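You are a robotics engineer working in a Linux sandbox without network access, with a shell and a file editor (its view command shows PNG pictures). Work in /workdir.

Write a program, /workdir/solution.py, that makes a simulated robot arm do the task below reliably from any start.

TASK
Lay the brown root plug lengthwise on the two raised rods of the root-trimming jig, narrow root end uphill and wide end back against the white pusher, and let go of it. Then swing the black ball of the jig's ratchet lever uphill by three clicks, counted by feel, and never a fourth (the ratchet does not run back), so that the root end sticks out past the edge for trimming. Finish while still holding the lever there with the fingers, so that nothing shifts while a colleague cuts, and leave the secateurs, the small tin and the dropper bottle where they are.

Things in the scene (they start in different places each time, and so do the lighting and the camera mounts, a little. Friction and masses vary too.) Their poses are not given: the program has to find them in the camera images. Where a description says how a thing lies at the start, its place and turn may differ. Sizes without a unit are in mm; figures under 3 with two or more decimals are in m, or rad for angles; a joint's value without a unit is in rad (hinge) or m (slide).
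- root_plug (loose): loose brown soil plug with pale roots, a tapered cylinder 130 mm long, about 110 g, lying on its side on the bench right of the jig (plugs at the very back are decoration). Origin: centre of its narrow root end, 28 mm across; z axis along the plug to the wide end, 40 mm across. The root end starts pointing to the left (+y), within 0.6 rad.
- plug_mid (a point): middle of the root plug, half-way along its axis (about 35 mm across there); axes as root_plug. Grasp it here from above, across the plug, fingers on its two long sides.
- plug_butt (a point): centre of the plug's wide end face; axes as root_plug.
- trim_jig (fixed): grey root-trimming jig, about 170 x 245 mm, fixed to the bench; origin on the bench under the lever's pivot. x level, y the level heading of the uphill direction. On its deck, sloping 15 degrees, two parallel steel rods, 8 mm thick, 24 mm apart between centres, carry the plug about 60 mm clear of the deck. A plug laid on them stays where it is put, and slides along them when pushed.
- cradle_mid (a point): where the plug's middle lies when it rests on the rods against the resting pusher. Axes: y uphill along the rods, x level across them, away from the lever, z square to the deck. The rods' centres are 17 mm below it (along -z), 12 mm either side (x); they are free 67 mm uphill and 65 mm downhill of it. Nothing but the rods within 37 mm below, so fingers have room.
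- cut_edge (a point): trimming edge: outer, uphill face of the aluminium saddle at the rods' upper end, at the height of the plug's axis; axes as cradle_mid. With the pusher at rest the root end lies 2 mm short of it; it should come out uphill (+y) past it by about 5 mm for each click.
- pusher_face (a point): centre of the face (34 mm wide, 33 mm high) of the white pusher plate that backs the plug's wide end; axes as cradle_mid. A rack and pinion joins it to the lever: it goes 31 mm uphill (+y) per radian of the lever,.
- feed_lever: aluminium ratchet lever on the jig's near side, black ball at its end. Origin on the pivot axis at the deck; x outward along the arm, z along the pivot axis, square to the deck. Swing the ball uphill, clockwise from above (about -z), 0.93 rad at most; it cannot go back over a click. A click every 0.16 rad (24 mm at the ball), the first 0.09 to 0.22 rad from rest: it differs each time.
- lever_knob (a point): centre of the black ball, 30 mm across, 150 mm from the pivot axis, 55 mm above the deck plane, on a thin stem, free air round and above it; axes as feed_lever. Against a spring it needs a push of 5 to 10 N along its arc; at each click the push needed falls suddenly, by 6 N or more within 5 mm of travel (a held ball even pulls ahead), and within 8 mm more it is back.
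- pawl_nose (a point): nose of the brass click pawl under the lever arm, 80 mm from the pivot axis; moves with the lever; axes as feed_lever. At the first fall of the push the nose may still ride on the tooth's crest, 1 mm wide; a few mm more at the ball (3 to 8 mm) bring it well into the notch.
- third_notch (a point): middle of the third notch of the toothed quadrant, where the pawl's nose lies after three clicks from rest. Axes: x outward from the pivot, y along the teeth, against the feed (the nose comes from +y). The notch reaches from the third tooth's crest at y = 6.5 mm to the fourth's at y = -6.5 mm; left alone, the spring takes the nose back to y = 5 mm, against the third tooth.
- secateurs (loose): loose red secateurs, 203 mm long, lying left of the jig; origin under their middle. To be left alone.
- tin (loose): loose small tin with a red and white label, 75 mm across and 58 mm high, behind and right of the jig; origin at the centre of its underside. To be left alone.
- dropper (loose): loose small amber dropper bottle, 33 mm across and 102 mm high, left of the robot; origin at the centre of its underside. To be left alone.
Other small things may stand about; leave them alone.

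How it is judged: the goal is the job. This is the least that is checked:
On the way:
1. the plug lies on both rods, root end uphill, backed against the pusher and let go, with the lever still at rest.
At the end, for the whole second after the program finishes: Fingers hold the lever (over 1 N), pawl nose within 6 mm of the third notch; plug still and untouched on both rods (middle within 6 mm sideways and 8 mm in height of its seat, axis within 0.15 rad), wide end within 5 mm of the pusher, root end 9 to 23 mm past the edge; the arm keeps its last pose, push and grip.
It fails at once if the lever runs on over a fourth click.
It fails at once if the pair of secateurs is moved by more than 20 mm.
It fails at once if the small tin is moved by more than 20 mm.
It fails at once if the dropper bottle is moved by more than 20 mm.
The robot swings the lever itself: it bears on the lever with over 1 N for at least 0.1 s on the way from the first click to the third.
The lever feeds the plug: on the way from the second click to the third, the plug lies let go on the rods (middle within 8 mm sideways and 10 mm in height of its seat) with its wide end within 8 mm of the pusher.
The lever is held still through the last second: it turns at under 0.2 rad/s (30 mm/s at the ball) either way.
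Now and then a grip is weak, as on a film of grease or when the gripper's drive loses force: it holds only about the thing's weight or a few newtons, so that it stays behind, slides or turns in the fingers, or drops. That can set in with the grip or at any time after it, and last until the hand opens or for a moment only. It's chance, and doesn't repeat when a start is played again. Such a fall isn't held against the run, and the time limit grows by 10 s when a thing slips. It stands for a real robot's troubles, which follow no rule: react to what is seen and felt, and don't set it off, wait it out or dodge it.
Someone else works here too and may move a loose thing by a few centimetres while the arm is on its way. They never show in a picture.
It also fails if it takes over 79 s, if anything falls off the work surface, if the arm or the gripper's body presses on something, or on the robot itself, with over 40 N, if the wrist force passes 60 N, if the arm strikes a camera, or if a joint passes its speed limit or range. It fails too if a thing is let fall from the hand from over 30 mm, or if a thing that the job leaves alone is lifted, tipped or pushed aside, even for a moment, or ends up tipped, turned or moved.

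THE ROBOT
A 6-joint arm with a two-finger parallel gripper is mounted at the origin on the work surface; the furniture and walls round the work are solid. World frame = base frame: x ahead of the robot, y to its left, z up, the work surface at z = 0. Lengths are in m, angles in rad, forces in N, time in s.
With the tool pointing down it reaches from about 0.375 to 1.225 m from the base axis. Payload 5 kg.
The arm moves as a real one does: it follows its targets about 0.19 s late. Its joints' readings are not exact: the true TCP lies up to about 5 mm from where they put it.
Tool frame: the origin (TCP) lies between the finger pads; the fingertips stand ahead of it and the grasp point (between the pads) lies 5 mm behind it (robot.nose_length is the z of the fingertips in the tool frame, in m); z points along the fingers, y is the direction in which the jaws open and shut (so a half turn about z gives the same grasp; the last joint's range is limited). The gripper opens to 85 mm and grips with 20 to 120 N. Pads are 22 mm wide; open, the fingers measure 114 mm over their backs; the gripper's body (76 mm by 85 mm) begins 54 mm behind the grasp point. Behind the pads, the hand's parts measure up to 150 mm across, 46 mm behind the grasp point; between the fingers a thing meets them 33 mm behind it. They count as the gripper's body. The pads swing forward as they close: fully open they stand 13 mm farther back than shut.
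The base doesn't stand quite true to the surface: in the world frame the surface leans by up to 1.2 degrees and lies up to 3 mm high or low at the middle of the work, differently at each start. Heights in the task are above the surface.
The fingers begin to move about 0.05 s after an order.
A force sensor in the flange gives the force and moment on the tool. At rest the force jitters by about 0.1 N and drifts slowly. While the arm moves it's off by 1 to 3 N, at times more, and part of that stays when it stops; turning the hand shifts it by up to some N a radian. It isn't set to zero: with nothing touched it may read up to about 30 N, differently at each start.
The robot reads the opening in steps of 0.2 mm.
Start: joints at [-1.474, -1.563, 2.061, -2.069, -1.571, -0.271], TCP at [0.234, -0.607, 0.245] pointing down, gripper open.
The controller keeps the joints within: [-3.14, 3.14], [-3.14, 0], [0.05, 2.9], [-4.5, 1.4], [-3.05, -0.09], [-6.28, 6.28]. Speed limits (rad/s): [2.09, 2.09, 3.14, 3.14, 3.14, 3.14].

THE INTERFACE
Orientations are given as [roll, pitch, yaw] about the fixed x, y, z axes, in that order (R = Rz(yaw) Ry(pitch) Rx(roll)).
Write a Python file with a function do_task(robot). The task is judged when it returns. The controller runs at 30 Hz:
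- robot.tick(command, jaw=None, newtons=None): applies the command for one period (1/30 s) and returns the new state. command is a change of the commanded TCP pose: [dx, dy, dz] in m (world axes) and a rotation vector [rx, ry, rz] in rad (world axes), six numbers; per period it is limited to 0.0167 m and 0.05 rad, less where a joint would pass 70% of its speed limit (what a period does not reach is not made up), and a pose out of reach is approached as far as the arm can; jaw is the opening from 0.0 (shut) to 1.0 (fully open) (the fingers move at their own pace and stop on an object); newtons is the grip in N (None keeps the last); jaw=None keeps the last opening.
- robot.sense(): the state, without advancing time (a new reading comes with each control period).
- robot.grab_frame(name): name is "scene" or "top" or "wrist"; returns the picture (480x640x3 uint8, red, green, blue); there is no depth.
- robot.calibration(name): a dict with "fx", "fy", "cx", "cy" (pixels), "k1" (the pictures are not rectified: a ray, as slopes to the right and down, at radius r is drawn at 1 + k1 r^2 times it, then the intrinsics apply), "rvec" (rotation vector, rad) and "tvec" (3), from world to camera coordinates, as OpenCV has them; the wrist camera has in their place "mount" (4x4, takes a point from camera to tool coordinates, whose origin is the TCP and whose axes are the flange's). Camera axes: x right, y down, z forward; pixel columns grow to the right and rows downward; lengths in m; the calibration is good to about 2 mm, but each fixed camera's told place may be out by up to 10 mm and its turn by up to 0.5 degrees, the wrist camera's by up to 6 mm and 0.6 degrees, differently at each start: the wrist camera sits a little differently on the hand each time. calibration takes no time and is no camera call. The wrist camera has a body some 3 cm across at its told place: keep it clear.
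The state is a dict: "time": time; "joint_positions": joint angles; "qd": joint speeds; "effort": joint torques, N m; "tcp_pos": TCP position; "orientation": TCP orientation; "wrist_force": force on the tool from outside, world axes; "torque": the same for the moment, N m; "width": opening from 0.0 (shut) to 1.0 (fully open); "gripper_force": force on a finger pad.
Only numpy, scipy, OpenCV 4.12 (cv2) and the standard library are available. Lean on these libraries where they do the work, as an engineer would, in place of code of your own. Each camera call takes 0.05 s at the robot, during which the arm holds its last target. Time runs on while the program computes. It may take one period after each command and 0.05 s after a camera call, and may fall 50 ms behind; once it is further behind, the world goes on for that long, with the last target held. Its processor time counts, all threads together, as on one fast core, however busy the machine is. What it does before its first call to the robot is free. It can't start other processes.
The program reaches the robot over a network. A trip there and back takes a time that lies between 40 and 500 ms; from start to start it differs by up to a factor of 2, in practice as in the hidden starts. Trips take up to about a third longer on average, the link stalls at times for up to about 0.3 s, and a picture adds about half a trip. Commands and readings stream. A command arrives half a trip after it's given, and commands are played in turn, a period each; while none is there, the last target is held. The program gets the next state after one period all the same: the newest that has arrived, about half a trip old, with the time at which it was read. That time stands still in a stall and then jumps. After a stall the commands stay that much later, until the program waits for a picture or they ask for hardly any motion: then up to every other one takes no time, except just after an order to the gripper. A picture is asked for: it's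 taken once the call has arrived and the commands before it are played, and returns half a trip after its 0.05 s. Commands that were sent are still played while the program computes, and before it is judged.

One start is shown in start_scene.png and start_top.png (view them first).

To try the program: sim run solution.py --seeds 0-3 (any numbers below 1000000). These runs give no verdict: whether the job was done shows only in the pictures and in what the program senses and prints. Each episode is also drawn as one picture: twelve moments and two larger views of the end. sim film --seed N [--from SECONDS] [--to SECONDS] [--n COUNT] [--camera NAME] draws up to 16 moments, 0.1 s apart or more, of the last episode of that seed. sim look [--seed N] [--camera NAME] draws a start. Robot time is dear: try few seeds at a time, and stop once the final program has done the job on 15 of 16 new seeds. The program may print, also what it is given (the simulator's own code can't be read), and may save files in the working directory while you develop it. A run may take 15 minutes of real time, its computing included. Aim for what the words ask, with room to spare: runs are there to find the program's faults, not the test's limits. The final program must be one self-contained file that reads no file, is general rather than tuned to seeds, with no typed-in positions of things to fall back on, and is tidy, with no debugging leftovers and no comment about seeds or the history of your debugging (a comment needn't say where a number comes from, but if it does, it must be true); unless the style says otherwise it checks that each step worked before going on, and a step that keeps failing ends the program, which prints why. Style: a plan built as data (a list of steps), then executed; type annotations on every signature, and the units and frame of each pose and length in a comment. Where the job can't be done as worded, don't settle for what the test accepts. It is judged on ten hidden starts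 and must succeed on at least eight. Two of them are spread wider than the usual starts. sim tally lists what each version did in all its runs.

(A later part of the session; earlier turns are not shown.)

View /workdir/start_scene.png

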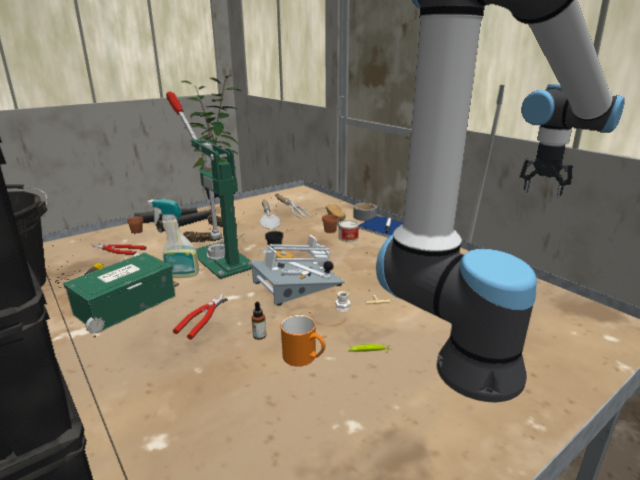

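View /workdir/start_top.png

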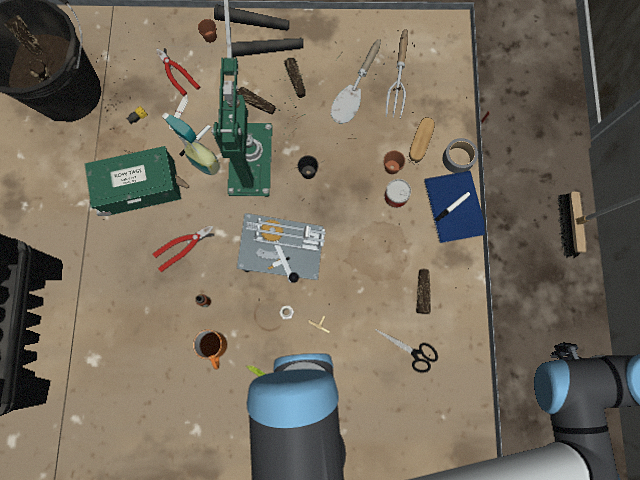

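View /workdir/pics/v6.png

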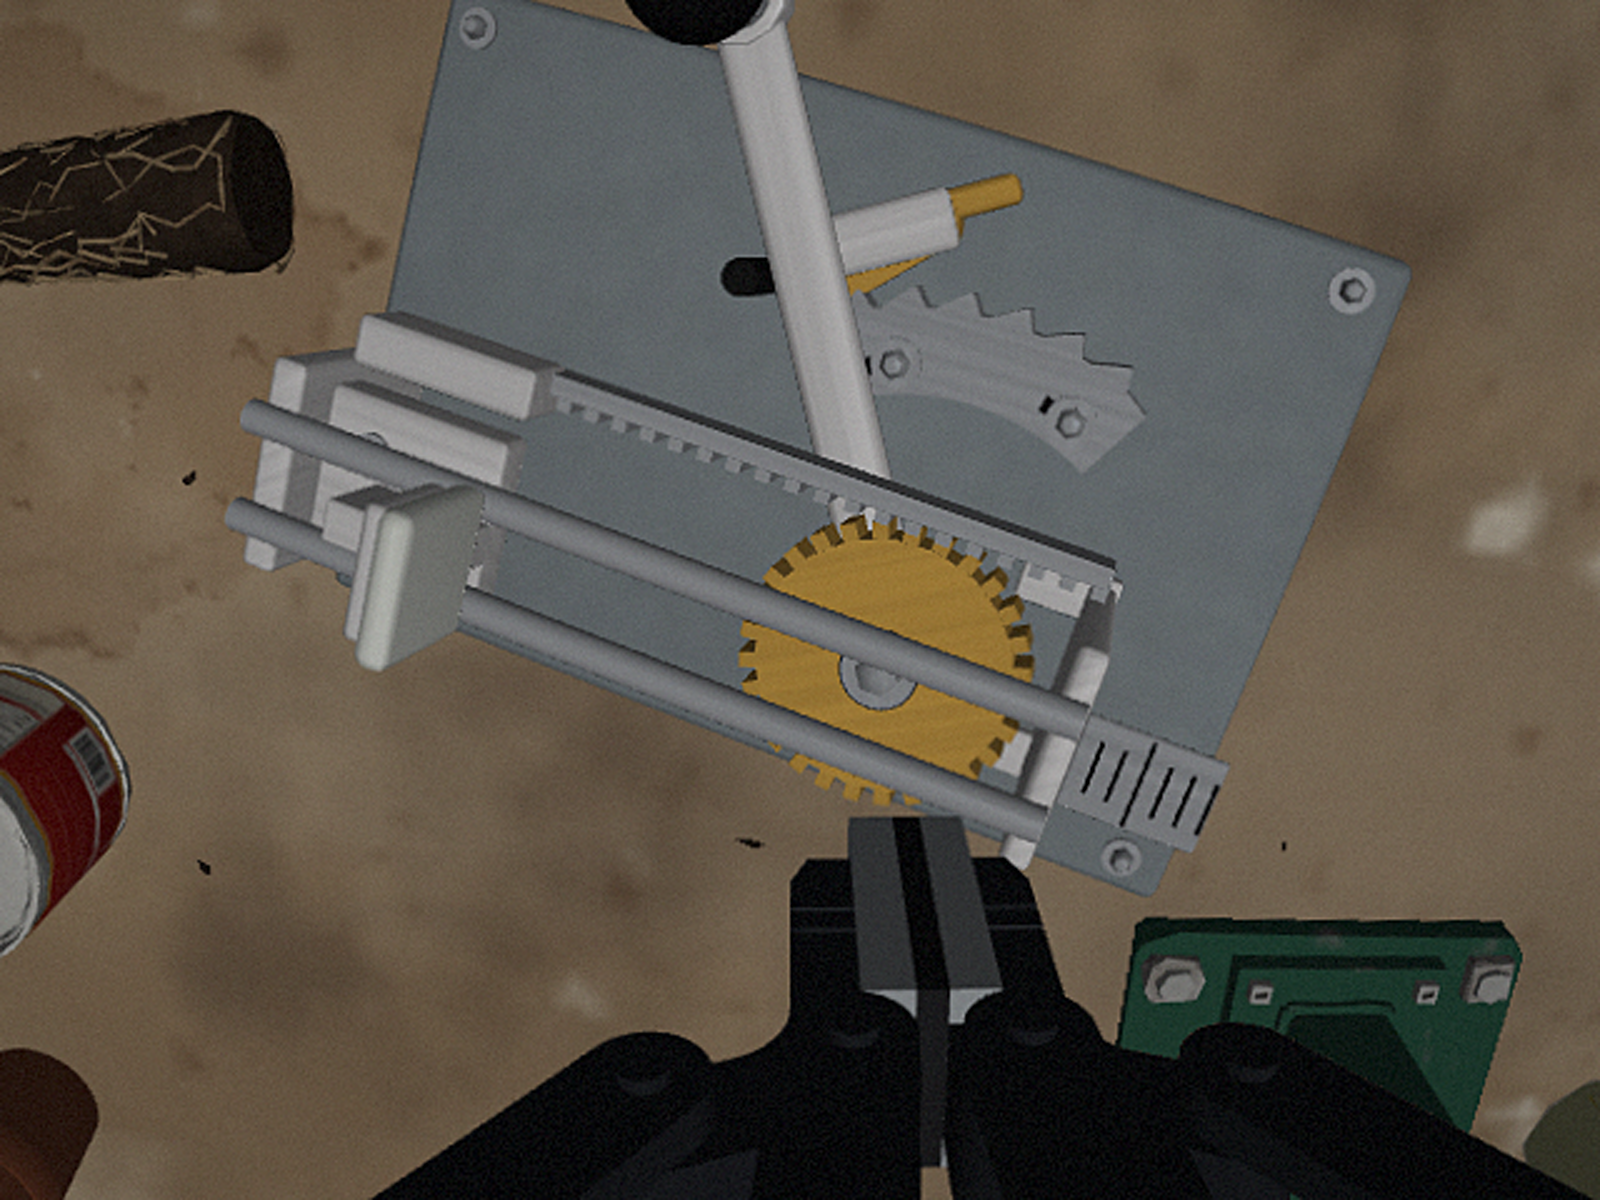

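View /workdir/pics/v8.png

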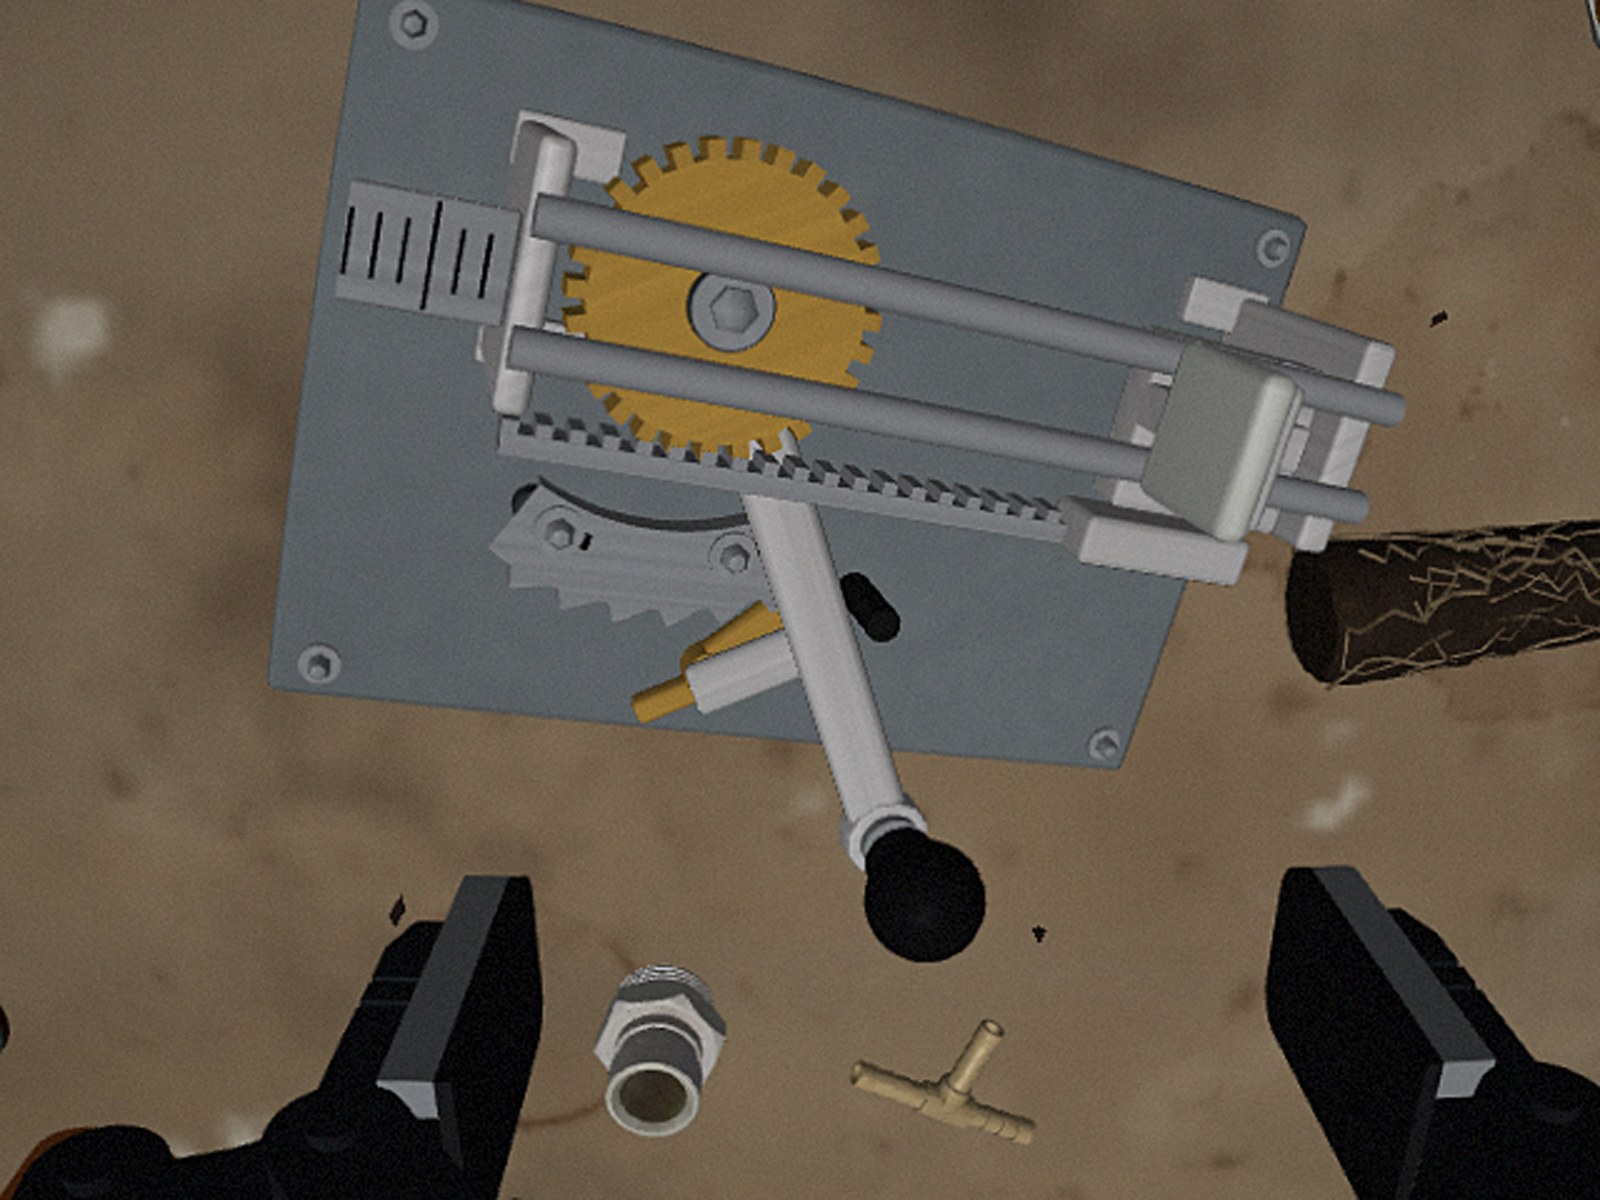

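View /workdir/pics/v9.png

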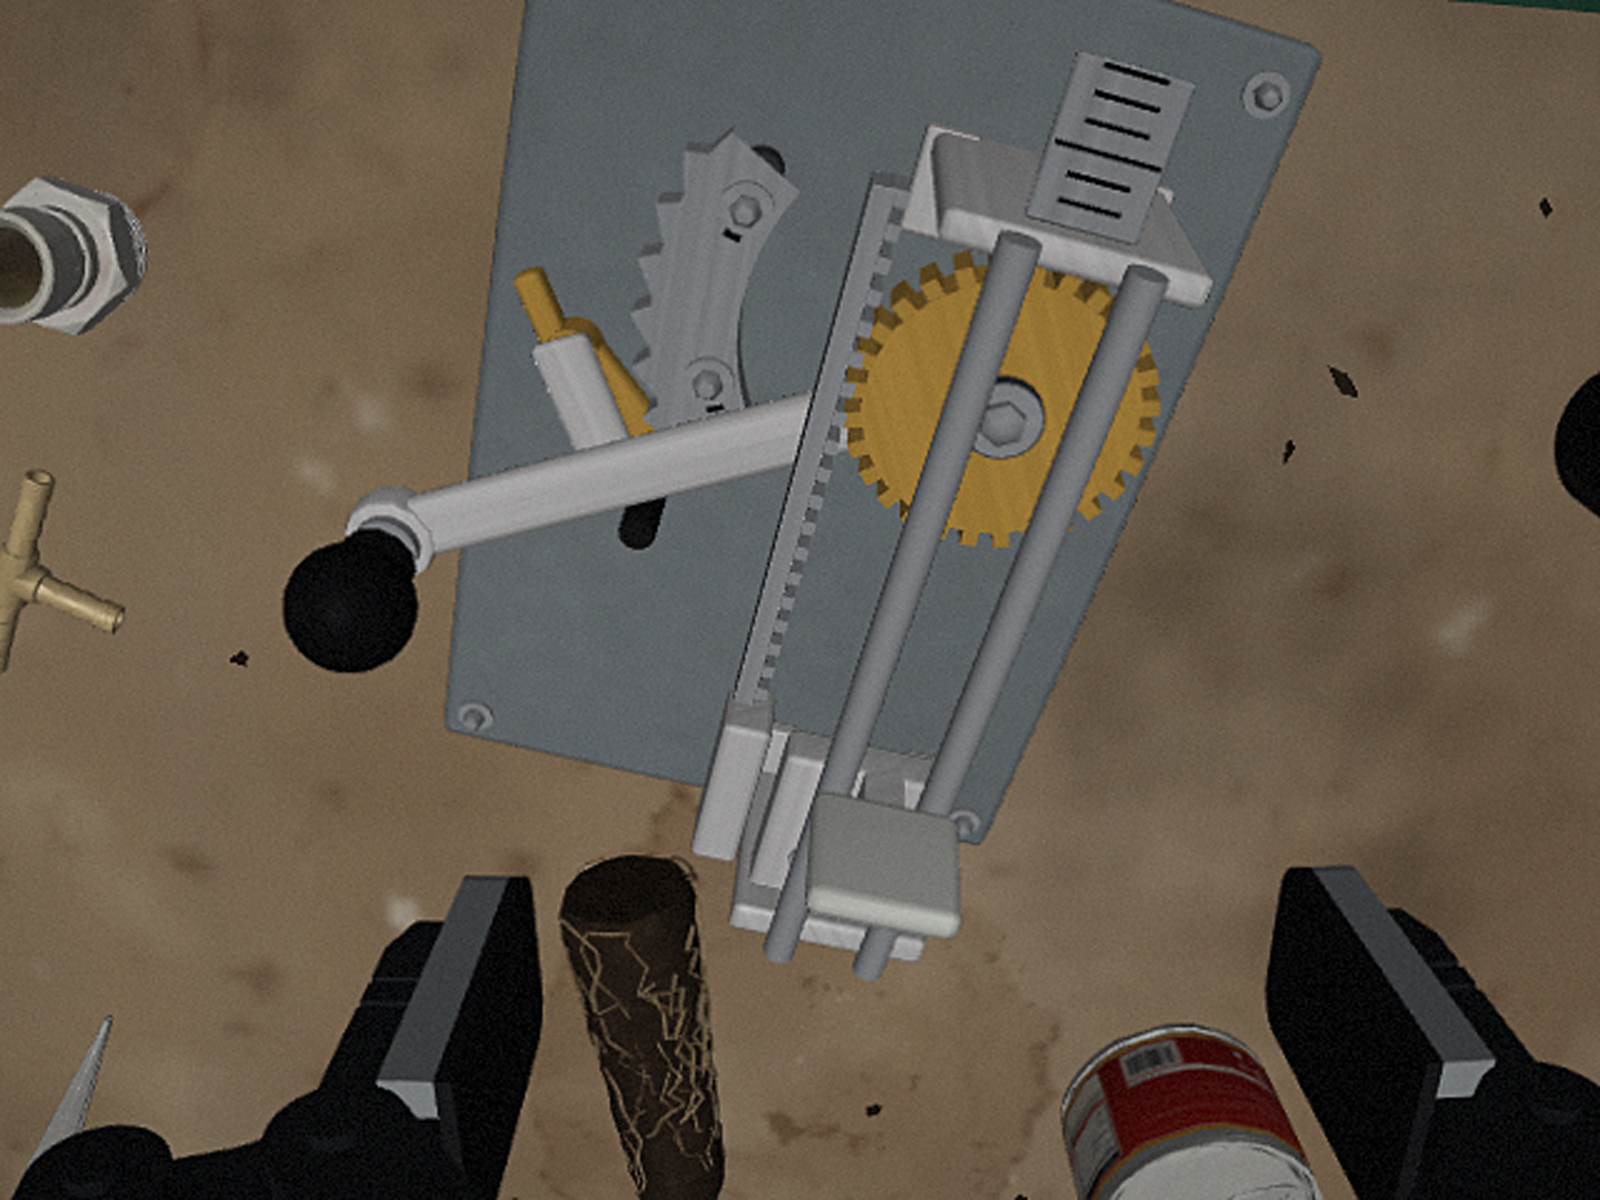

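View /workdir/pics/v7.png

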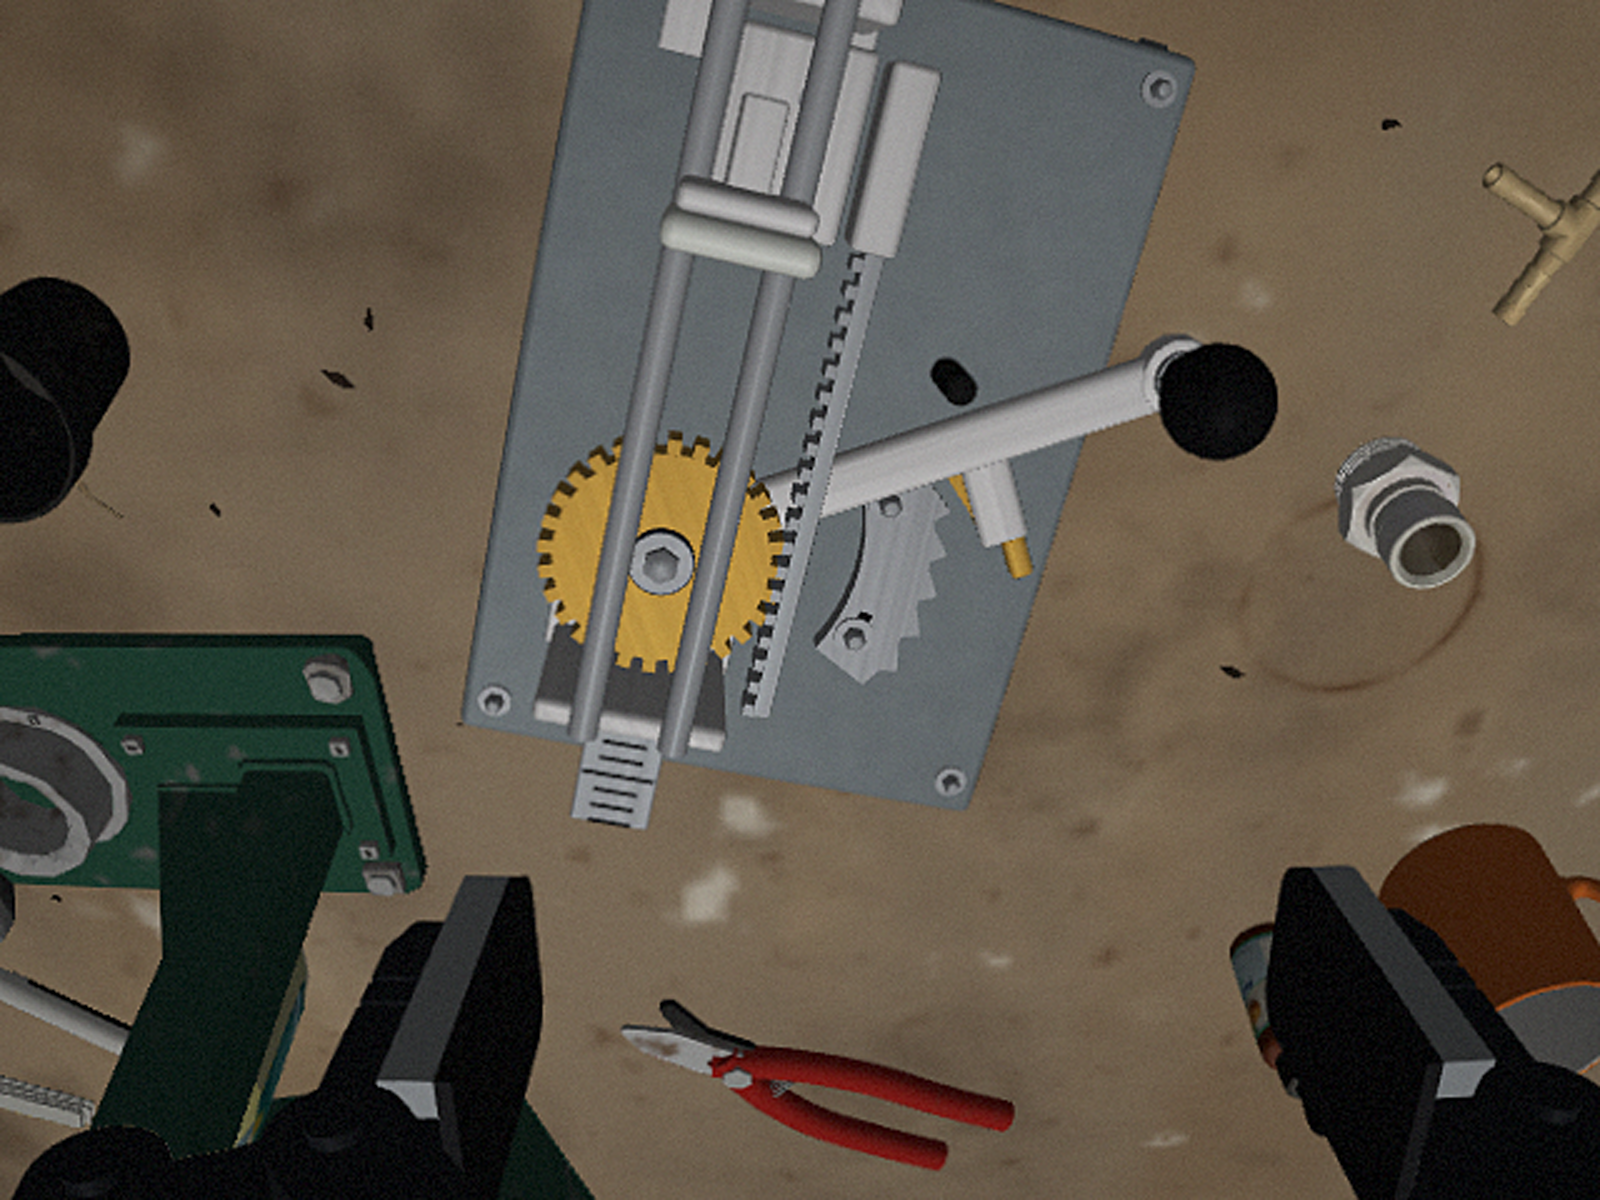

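```bash
cd /workdir; cat > ba.py <<'E'
import numpy as np,cv2,pickle
from scipy.spatial.transform import Rotation as Rot
from scipy.optimize import least_squares
np.set_printoptions(precision=4,suppress=True)
o,l=pickle.load(open('data/p1.pkl','rb'))
obs={4:dict(FU=(451,771),NU=(975,883),ND=(1157,114),hub=(645,560),ball=(1250,371),lf=(545,803),ln=(628,821),q1=(899,529),q2=(862,686),cNU=(996,925),cND=(1193,92),cFU=(412,802)),
6:dict(ND=(476,27),NU=(1352,290),FU=(1121,858),ln=(1154,744),lf=(1122,825),q1=(893,364),q2=(1070,423),cNU=(1414,265),cFU=(1152,897)),
8:dict(FU=(414,24),NU=(319,664),ND=(1104,745),FD=(1273,247),hub=(732,310),ball=(925,901),lf=(440,202),ln=(423,309),q1=(735,557),q2=(559,534),cNU=(267,687),cND=(1121,769),cFD=(1308,219)),
9:dict(FU=(1266,96),ND=(474,717),FD=(963,823),hub=(1003,419),ball=(350,605),ln=(1056,141),lf=(1161,170),q1=(707,384),q2=(744,211),cFU=(1324,47),cND=(443,729),cFD=(984,845)),
7:dict(FU=(493,700),NU=(950,781),ND=(1158,89),hub=(661,563),ball=(1219,401),lf=(582,771),ln=(654,783),q1=(890,505),q2=(854,637),cNU=(966,811),cND=(1197,60),cFU=(461,724))}
names=sorted({k for v in obs.values() for k in v})
def proj(i,X,m):
    _,im,c,s=o[i]; R=Rot.from_euler('xyz',s['orientation'])
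    M=c['mount']; Xt=R.inv().apply(X-s['tcp_pos'])
    Xc=Rot.from_rotvec(m[3:]).apply((Xt-M[:3,3]-m[:3])@M[:3,:3])
    p=Xc[...,:2]/Xc[...,2:]; p=p*(1+c['k1']*(p**2).sum(-1,keepdims=True))
    return p*c['fx']+[c['cx'],c['cy']]
def res(x):
    r=[x[:3]/0.004*.3,x[3:6]/0.007*.3]
    for i,d in obs.items():
        for k,uv in d.items():
            j=names.index(k); r.append(proj(i,x[6+3*j:9+3*j],x[:6])-((np.array(uv)+.5)/2.5-.5))
    return np.concatenate(r)
x=np.r_[np.zeros(6),np.tile([.6,.03,.06],len(names))]
f=least_squares(res,x); x=f.x; print(x[:6],np.sqrt(np.mean(f.fun**2)),abs(f.fun).max())
P={k:x[6+3*j:9+3*j] for j,k in enumerate(names)}
ex=P['FU']-P['NU']+P['FD']-P['ND'];ey=P['FU']-P['FD']+P['NU']-P['ND'];ey/=np.linalg.norm(ey);ez=np.cross(ex,ey);ez/=np.linalg.norm(ez);ex=np.cross(ey,ez)
R=np.c_[ex,ey,ez];print(R,np.degrees(np.arcsin(ey[2])))
O=P['hub']-ez*((P['hub']-np.mean([P[k] for k in ['cFU','cNU','cND','cFD']],0))@ez);print(O)
for k in names: print(k,P[k],((P[k]-O)@R*1000).round(1))
pickle.dump((x[:6],R,O),open('data/ba.pkl','wb'))
E
python3 ba.py
```

```text
[ 0.0028 -0.0041  0.0039 -0.0022 -0.0084 -0.0032] 0.23402562910284294 0.7955106638432312
[[ 0.9712  0.2291 -0.066 ]
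 [-0.2384  0.9354 -0.2609]
 [ 0.002   0.2692  0.9631]] 15.614074854670106
[0.6319 0.061  0.0572]
FD [ 0.6363 -0.0906  0.0198] [  40.4 -150.9    3.2]
FU [0.6868 0.1158 0.0798] [40.4 69.9  3.8]
ND [ 0.492  -0.0548  0.0202] [-108.2 -150.4    3.8]
NU [0.5427 0.1517 0.079 ] [-108.2   70.3    3.2]
ball [0.4846 0.0052 0.0914] [-129.6  -76.7   57.2]
cFD [ 0.6438 -0.1013  0.0148] [  50.2 -160.6    0.7]
cFU [0.6992 0.1263 0.0785] [49.8 82.2 -1. ]
cND [ 0.4807 -0.0617  0.0143] [-117.7 -161.     0.6]
cNU [0.5362 0.1658 0.0787] [-117.8   81.9   -0.4]
hub [0.6289 0.0492 0.101 ] [ 0.   0.  45.4]
lf [0.6517 0.1004 0.1266] [10.  60.  55.2]
ln [0.6325 0.1049 0.1266] [-9.7 59.9 55.3]
q1 [0.566  0.0509 0.0692] [-61.5 -21.3  18.5]
q2 [0.5756 0.0904 0.0807] [-61.6  20.9  18.7]
```

```bash
cd /workdir; cat > ov.py <<'E'
exec(open('ba.py').read().replace('print(','(').replace("pickle.dump","#"))
m=x[:6]; O=O+ez*0.0022
def tool_pt(uv,i,axis,val):
    c=o[i][2];K=np.array([[c['fx'],0,c['cx']],[0,c['fy'],c['cy']],[0,0,1]])
    p=cv2.undistortPoints((np.array([[uv]],float)+.5)/2.5-.5,K,np.array([c['k1'],0,0,0]))[0,0]
    d=c['mount'][:3,:3]@Rot.from_rotvec(m[3:]).inv().apply(np.r_[p,1]);t=c['mount'][:3,3]+m[:3]
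    return ((t+d*(val-t[axis])/d[axis])*1000).round(1)
for uv in [(466,877),(510,877),(528,877),(436,1082),(378,1080),(1288,868),(1311,867),(1353,866),(1440,1062),(1495,1060)]: print(uv,tool_pt(uv,4,0,0.011))
for uv in [(543,1000),(1266,990)]: print(uv,tool_pt(uv,4,0,-0.011))
for uv in [(848,817),(892,817),(918,817),(962,816),(860,990),(1002,988)]: print(uv,tool_pt(uv,6,0,0.011))
def tri(d):
    f=least_squares(lambda X:np.concatenate([proj(i,X,m)-((np.array(uv)+.5)/2.5-.5) for i,uv in d.items()]),[.6,0,0.02]);return f.x,((f.x-O)@R*1000).round(1),f.fun.round(1)
Rl=R@Rot.from_euler('x',-np.radians(15)).as_matrix()
for d in [{4:(1283,800),7:(1231,671),8:(398,910),6:(0,0)},{4:(1390,165),7:(1390,125),8:(1039,934),9:(239,659)},{4:(312,443),7:(338,378),6:(750,843),9:(1343,381)},{4:(350,378),7:(369,319),9:(1289,451)}]:
    d={k:v for k,v in d.items() if v!=(0,0)}
    t=tri(d);print(t,(t[0]-O)@Rl)
ims=[]
for i in [4,6,8,9]:
    im=cv2.resize(o[i][1][...,::-1],None,fx=2.5,fy=2.5,interpolation=cv2.INTER_CUBIC)
    def line(a,b,col):
        p=(proj(i,O+np.linspace(a,b,10)/1000@R.T,m)+.5)*2.5-.5
        cv2.polylines(im,[np.round(p*16).astype(np.int32)],False,col,1,cv2.LINE_AA,4)
    for sx in (-12,12): line([sx,45,60],[sx,-135,60],(0,0,255))
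    q=[[-17,-87,66],[17,-87,66],[17,-87,99],[-17,-87,99]]
    for k in range(4): line(q[k],q[(k+1)%4],(0,255,0))
    line([-25,45,58],[25,45,58],(255,0,0))
    ims.append(cv2.resize(im,None,fx=.64,fy=.64,interpolation=cv2.INTER_AREA))
cv2.imwrite('pics/z.png',np.vstack([np.hstack(ims[:2]),np.hstack(ims[2:])]))
E
python3 ov.py
```

View /workdir/pics/z.png

```text
(466, 877) [ 11.  -49.2  -1.4]
(510, 877) [ 11.  -44.3  -1.3]
(528, 877) [ 11.  -42.3  -1.3]
(436, 1082) [ 11.  -44.2 -34.9]
(378, 1080) [ 11.  -49.3 -34.9]
(1288, 868) [11.  41.5 -1. ]
(1311, 867) [11.  44.2 -0.9]
(1353, 866) [11.  49.1 -1. ]
(1440, 1062) [ 11.   43.8 -34.7]
(1495, 1060) [ 11.   49.  -34.9]
(543, 1000) [-11.  -43.7   6.5]
(1266, 990) [-11.   44.6   6.6]
(848, 817) [11.  -6.9 12.1]
(892, 817) [11.  -1.7 12. ]
(918, 817) [11.   1.3 12. ]
(962, 816) [11.   6.6 12.1]
(860, 990) [ 11.   -7.1 -21.6]
(1002, 988) [ 11.    6.3 -21.6]
(array([0.4266, 0.1658, 0.0068]), array([-224.4,   37.4,  -64.5]), array([-0.2, -0.2, -0.2, -0.2, -0.2,  0.4])) [-0.2244  0.0528 -0.0527]
(array([ 0.416 , -0.0429,  0.0049]), array([-184.9, -160.8,  -11.2]), array([ 0. ,  0.2, -0.4, -0.3, -0.2,  0.1, -0.3,  0.2])) [-0.1849 -0.1524 -0.0524]
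(array([0.7401, 0.0363, 0.0039]), array([110.9, -12.7, -54.2]), array([ 3. , -6.8,  1.8, -6.7, 19.5, 12.6, -4.9,  6.5])) [ 0.1109  0.0018 -0.0557]
(array([0.7282, 0.021 , 0.0059]), array([103. , -29.2, -47.5]), array([-0. , -0.3, -0.4,  0.3, -0.4, -0.1])) [ 0.103  -0.0159 -0.0534]
```

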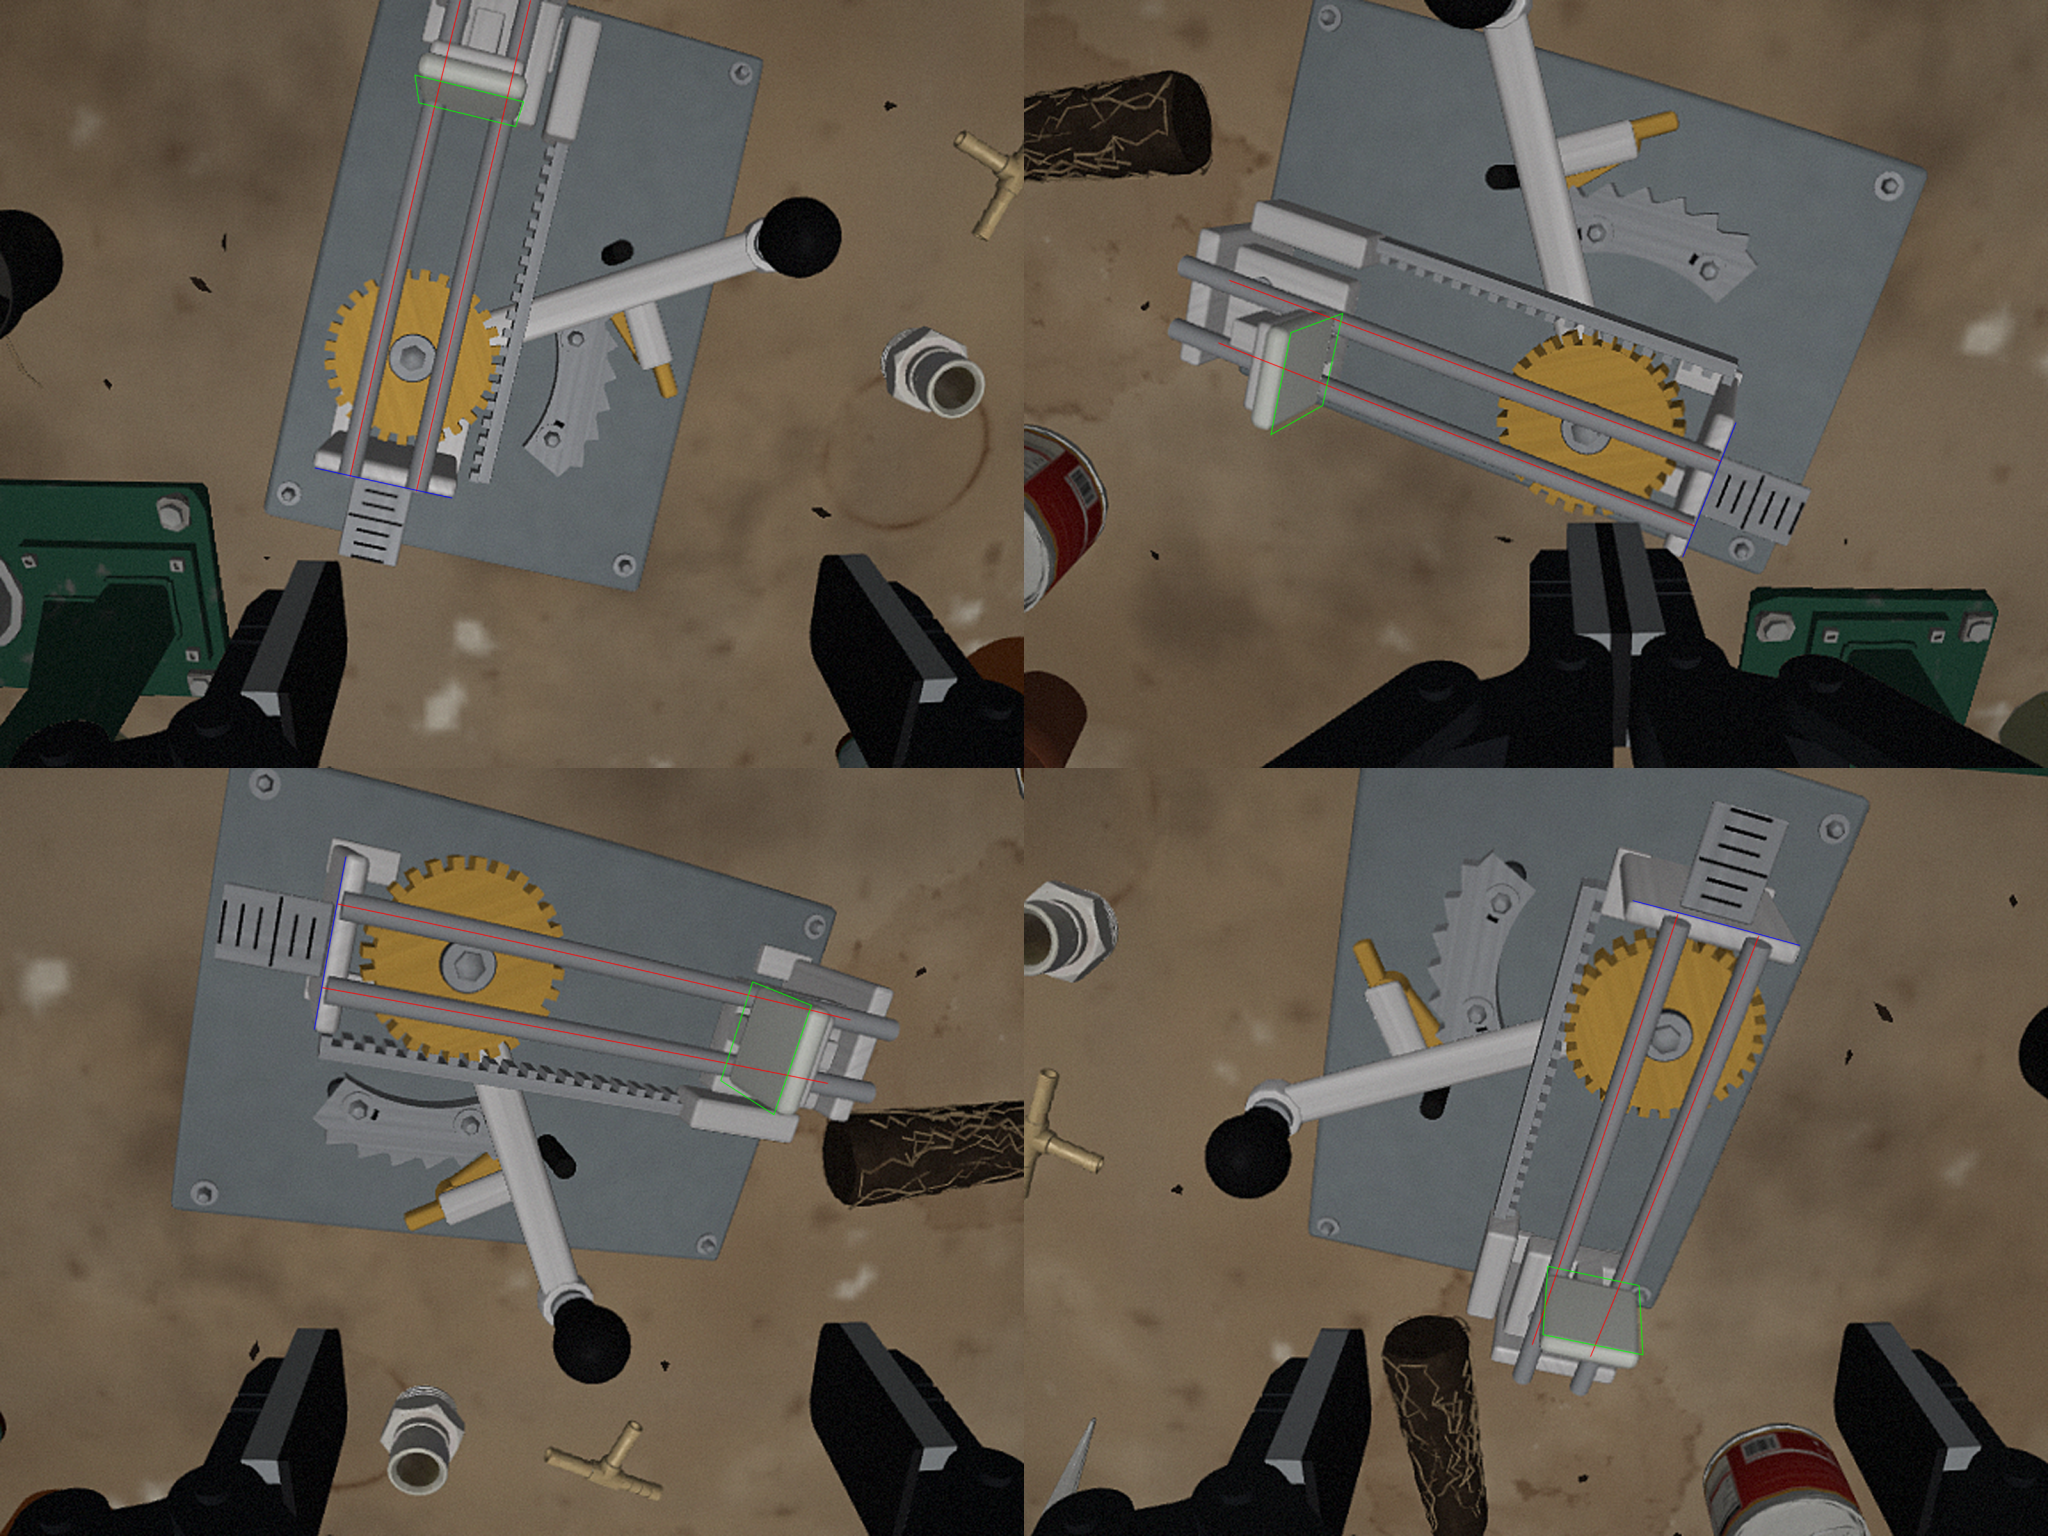

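```bash
cd /workdir; cat > plot.py <<'E'
import numpy as np,cv2
def plot(panels,fn,W=1500,H=260):
    out=[]
    for title,x,ys in panels:
        im=np.full((H,W,3),255,np.uint8);ys=np.atleast_2d(np.array(ys,float));x=np.array(x,float)
        lo,hi=ys.min(),ys.max()+1e-9
        for k in np.linspace(0,1,6):
            y=int(H-20-k*(H-40));cv2.line(im,(60,y),(W,y),(220,)*3);cv2.putText(im,'%.3g'%(lo+k*(hi-lo)),(0,y),0,.4,(0,0,0))
        for k in np.linspace(0,1,21):
            u=int(60+k*(W-90));cv2.line(im,(u,0),(u,H-20),(230,)*3);cv2.putText(im,'%.1f'%(x.min()+k*np.ptp(x)),(u-15,H-5),0,.4,(0,0,0))
        for y,c in zip(ys,[(0,0,255),(0,150,0),(255,0,0),(0,0,0),(200,0,200)]):
            p=np.c_[60+(x-x.min())/np.ptp(x)*(W-90),H-20-(y-lo)/(hi-lo)*(H-40)]
            cv2.polylines(im,[p.astype(np.int32)],False,c,1,cv2.LINE_AA)
        cv2.putText(im,title,(70,14),0,.5,(0,0,0));out.append(im)
    cv2.imwrite(fn,np.vstack(out))
E
python3 -c "
from plot import *
import pickle
from scipy.spatial.transform import Rotation as Rot
o,l=pickle.load(open('data/p1.pkl','rb'))
t=[s['time'] for s in l];R=Rot.from_euler('xyz',[s['orientation'] for s in l]);F=R.inv().apply([s['wrist_force'] for s in l])
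plot([('F tool',t,(F-F[0]).T),('p',t,np.array([s['tcp_pos'] for s in l]).T),('w',t,[s['width'] for s in l])],'pics/z.png')
for s in l[55:90]: print(round(s['time'],3),(s['tcp_pos']-o[3][3]['tcp_pos']).round(5))
"; for i in $(seq 7 26); do sim look --seed $i --camera top >/dev/null; done; python3 -c "
import cv2,numpy as np
im=[cv2.imread('pics/look_%d.png'%i)[130:390,180:540] for i in range(7,27)]
cv2.imwrite('pics/z2.png',np.vstack([np.hstack(im[k:k+5]) for k in range(0,20,5)]))"
```

View /workdir/pics/z.png

View /workdir/pics/z2.png

```text
2.475 [-0.06011 -0.09071  0.00682]
2.5 [-0.05616 -0.08481  0.00638]
2.542 [-0.04979 -0.0753   0.00563]
2.575 [-0.04492 -0.068    0.00506]
2.6 [-0.04139 -0.06272  0.00468]
2.642 [-0.03578 -0.0543   0.00407]
2.675 [-0.03155 -0.04794  0.0036 ]
2.708 [-0.02755 -0.04192  0.00316]
2.733 [-0.02472 -0.03765  0.00284]
2.775 [-0.02032 -0.031    0.00234]
2.808 [-0.0171  -0.02613  0.00197]
2.842 [-0.01417 -0.02169  0.00167]
2.867 [-0.01216 -0.01864  0.00147]
2.908 [-0.0092  -0.01413  0.0011 ]
2.942 [-0.00719 -0.01105  0.00085]
2.975 [-0.0055  -0.00847  0.00065]
3.008 [-0.00414 -0.00637  0.00048]
3.042 [-0.00308 -0.00474  0.00035]
3.075 [-0.00228 -0.00349  0.00025]
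3.1 [-0.00181 -0.00276  0.0002 ]
3.142 [-0.00122 -0.00186  0.00013]
3.175 [-8.90e-04 -1.35e-03  9.00e-05]
3.208 [-6.4e-04 -9.8e-04  7.0e-05]
3.242 [-4.7e-04 -7.1e-04  5.0e-05]
3.275 [-3.4e-04 -5.1e-04  3.0e-05]
3.308 [-2.4e-04 -3.6e-04  2.0e-05]
3.342 [-1.8e-04 -2.6e-04  2.0e-05]
3.375 [-1.3e-04 -1.9e-04  1.0e-05]
3.4 [-1.0e-04 -1.5e-04  1.0e-05]
3.442 [-6.e-05 -9.e-05  0.e+00]
3.467 [-5.e-05 -7.e-05  0.e+00]
3.508 [-3.e-05 -5.e-05  1.e-05]
3.542 [-2.e-05 -3.e-05 -0.e+00]
3.575 [-1.e-05 -2.e-05  0.e+00]
3.808 [ 0.  0. -0.]
```

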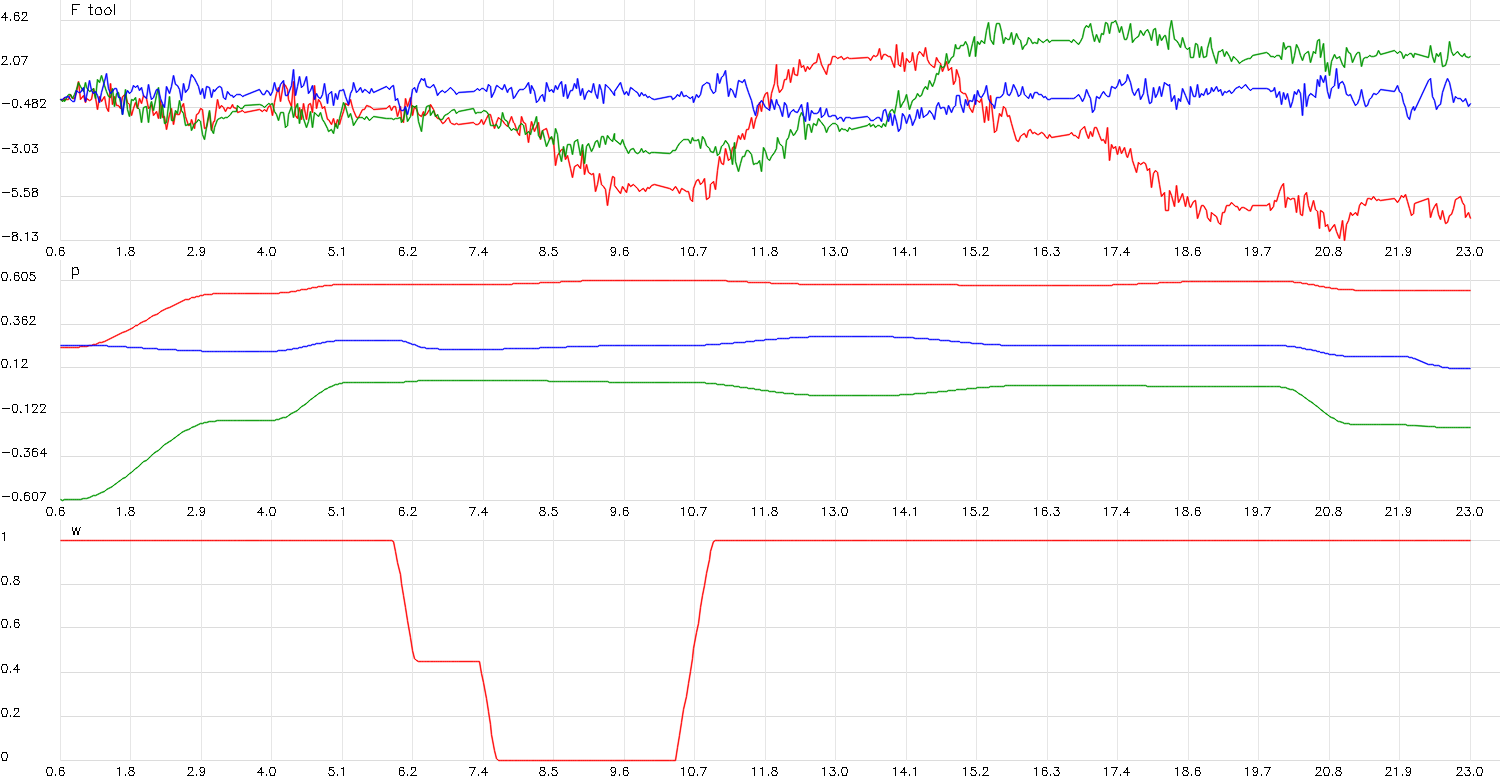

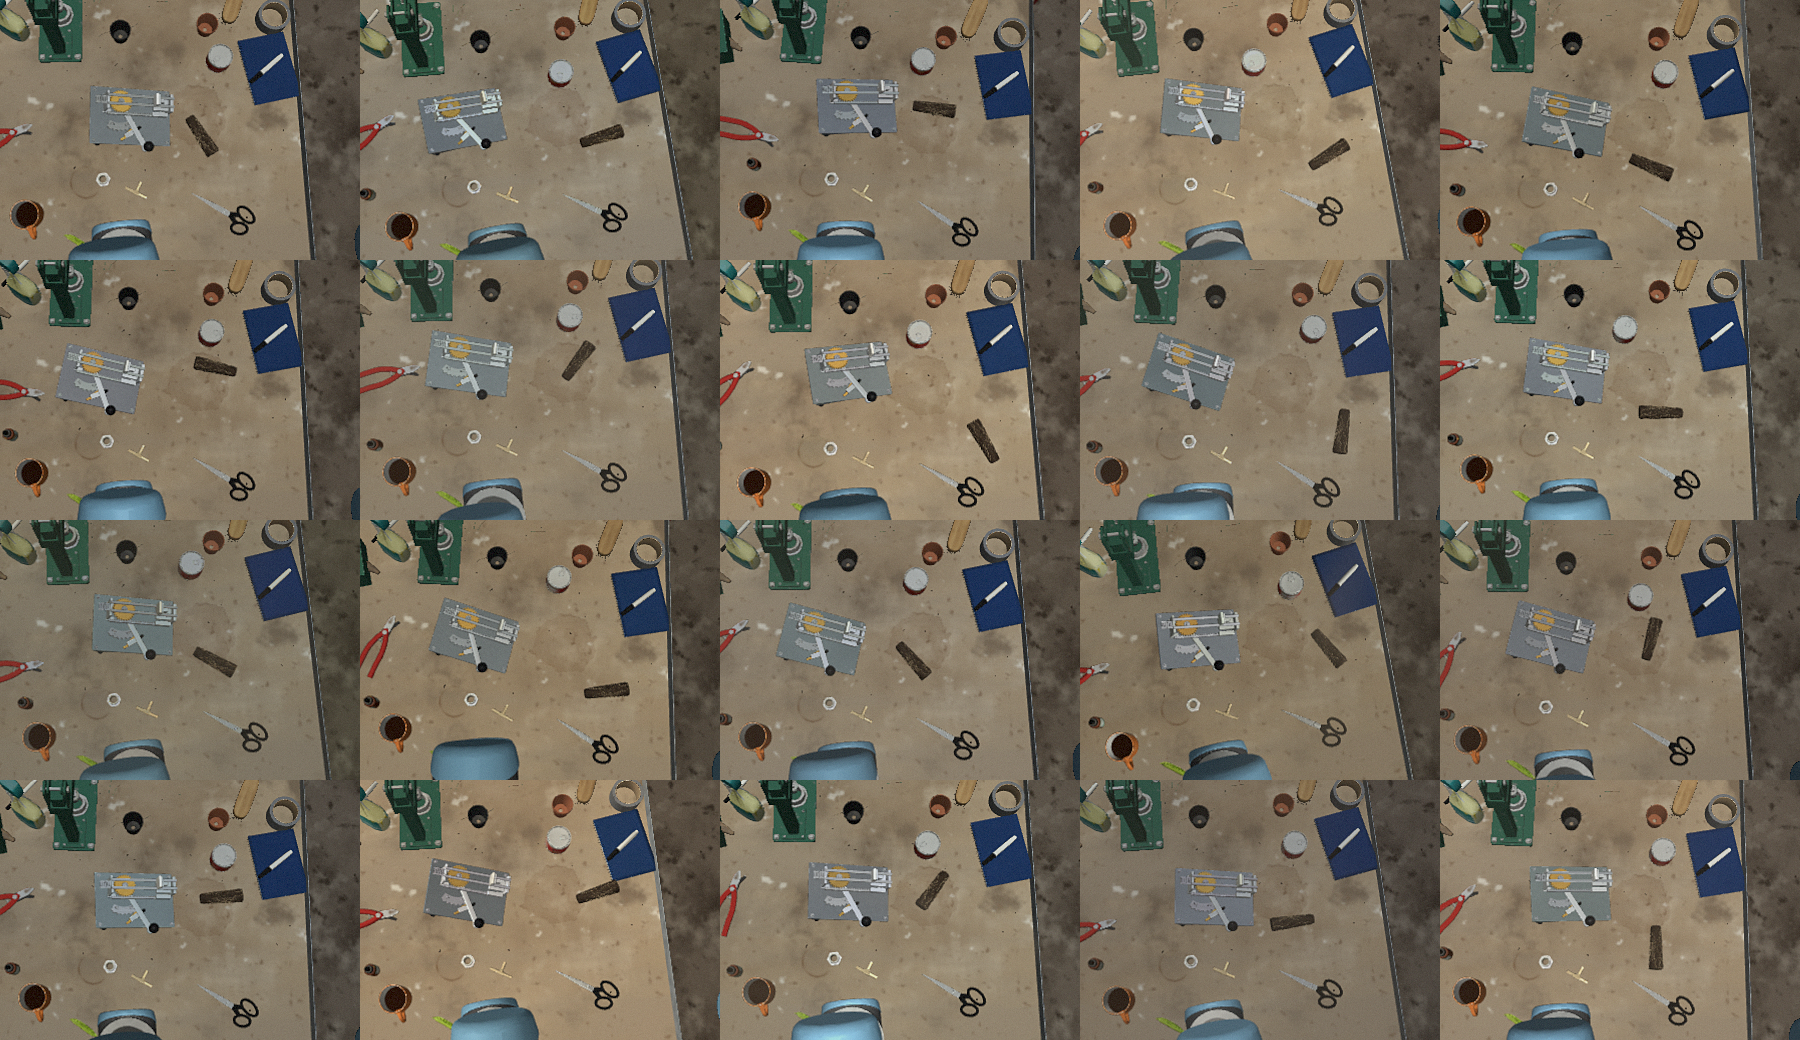

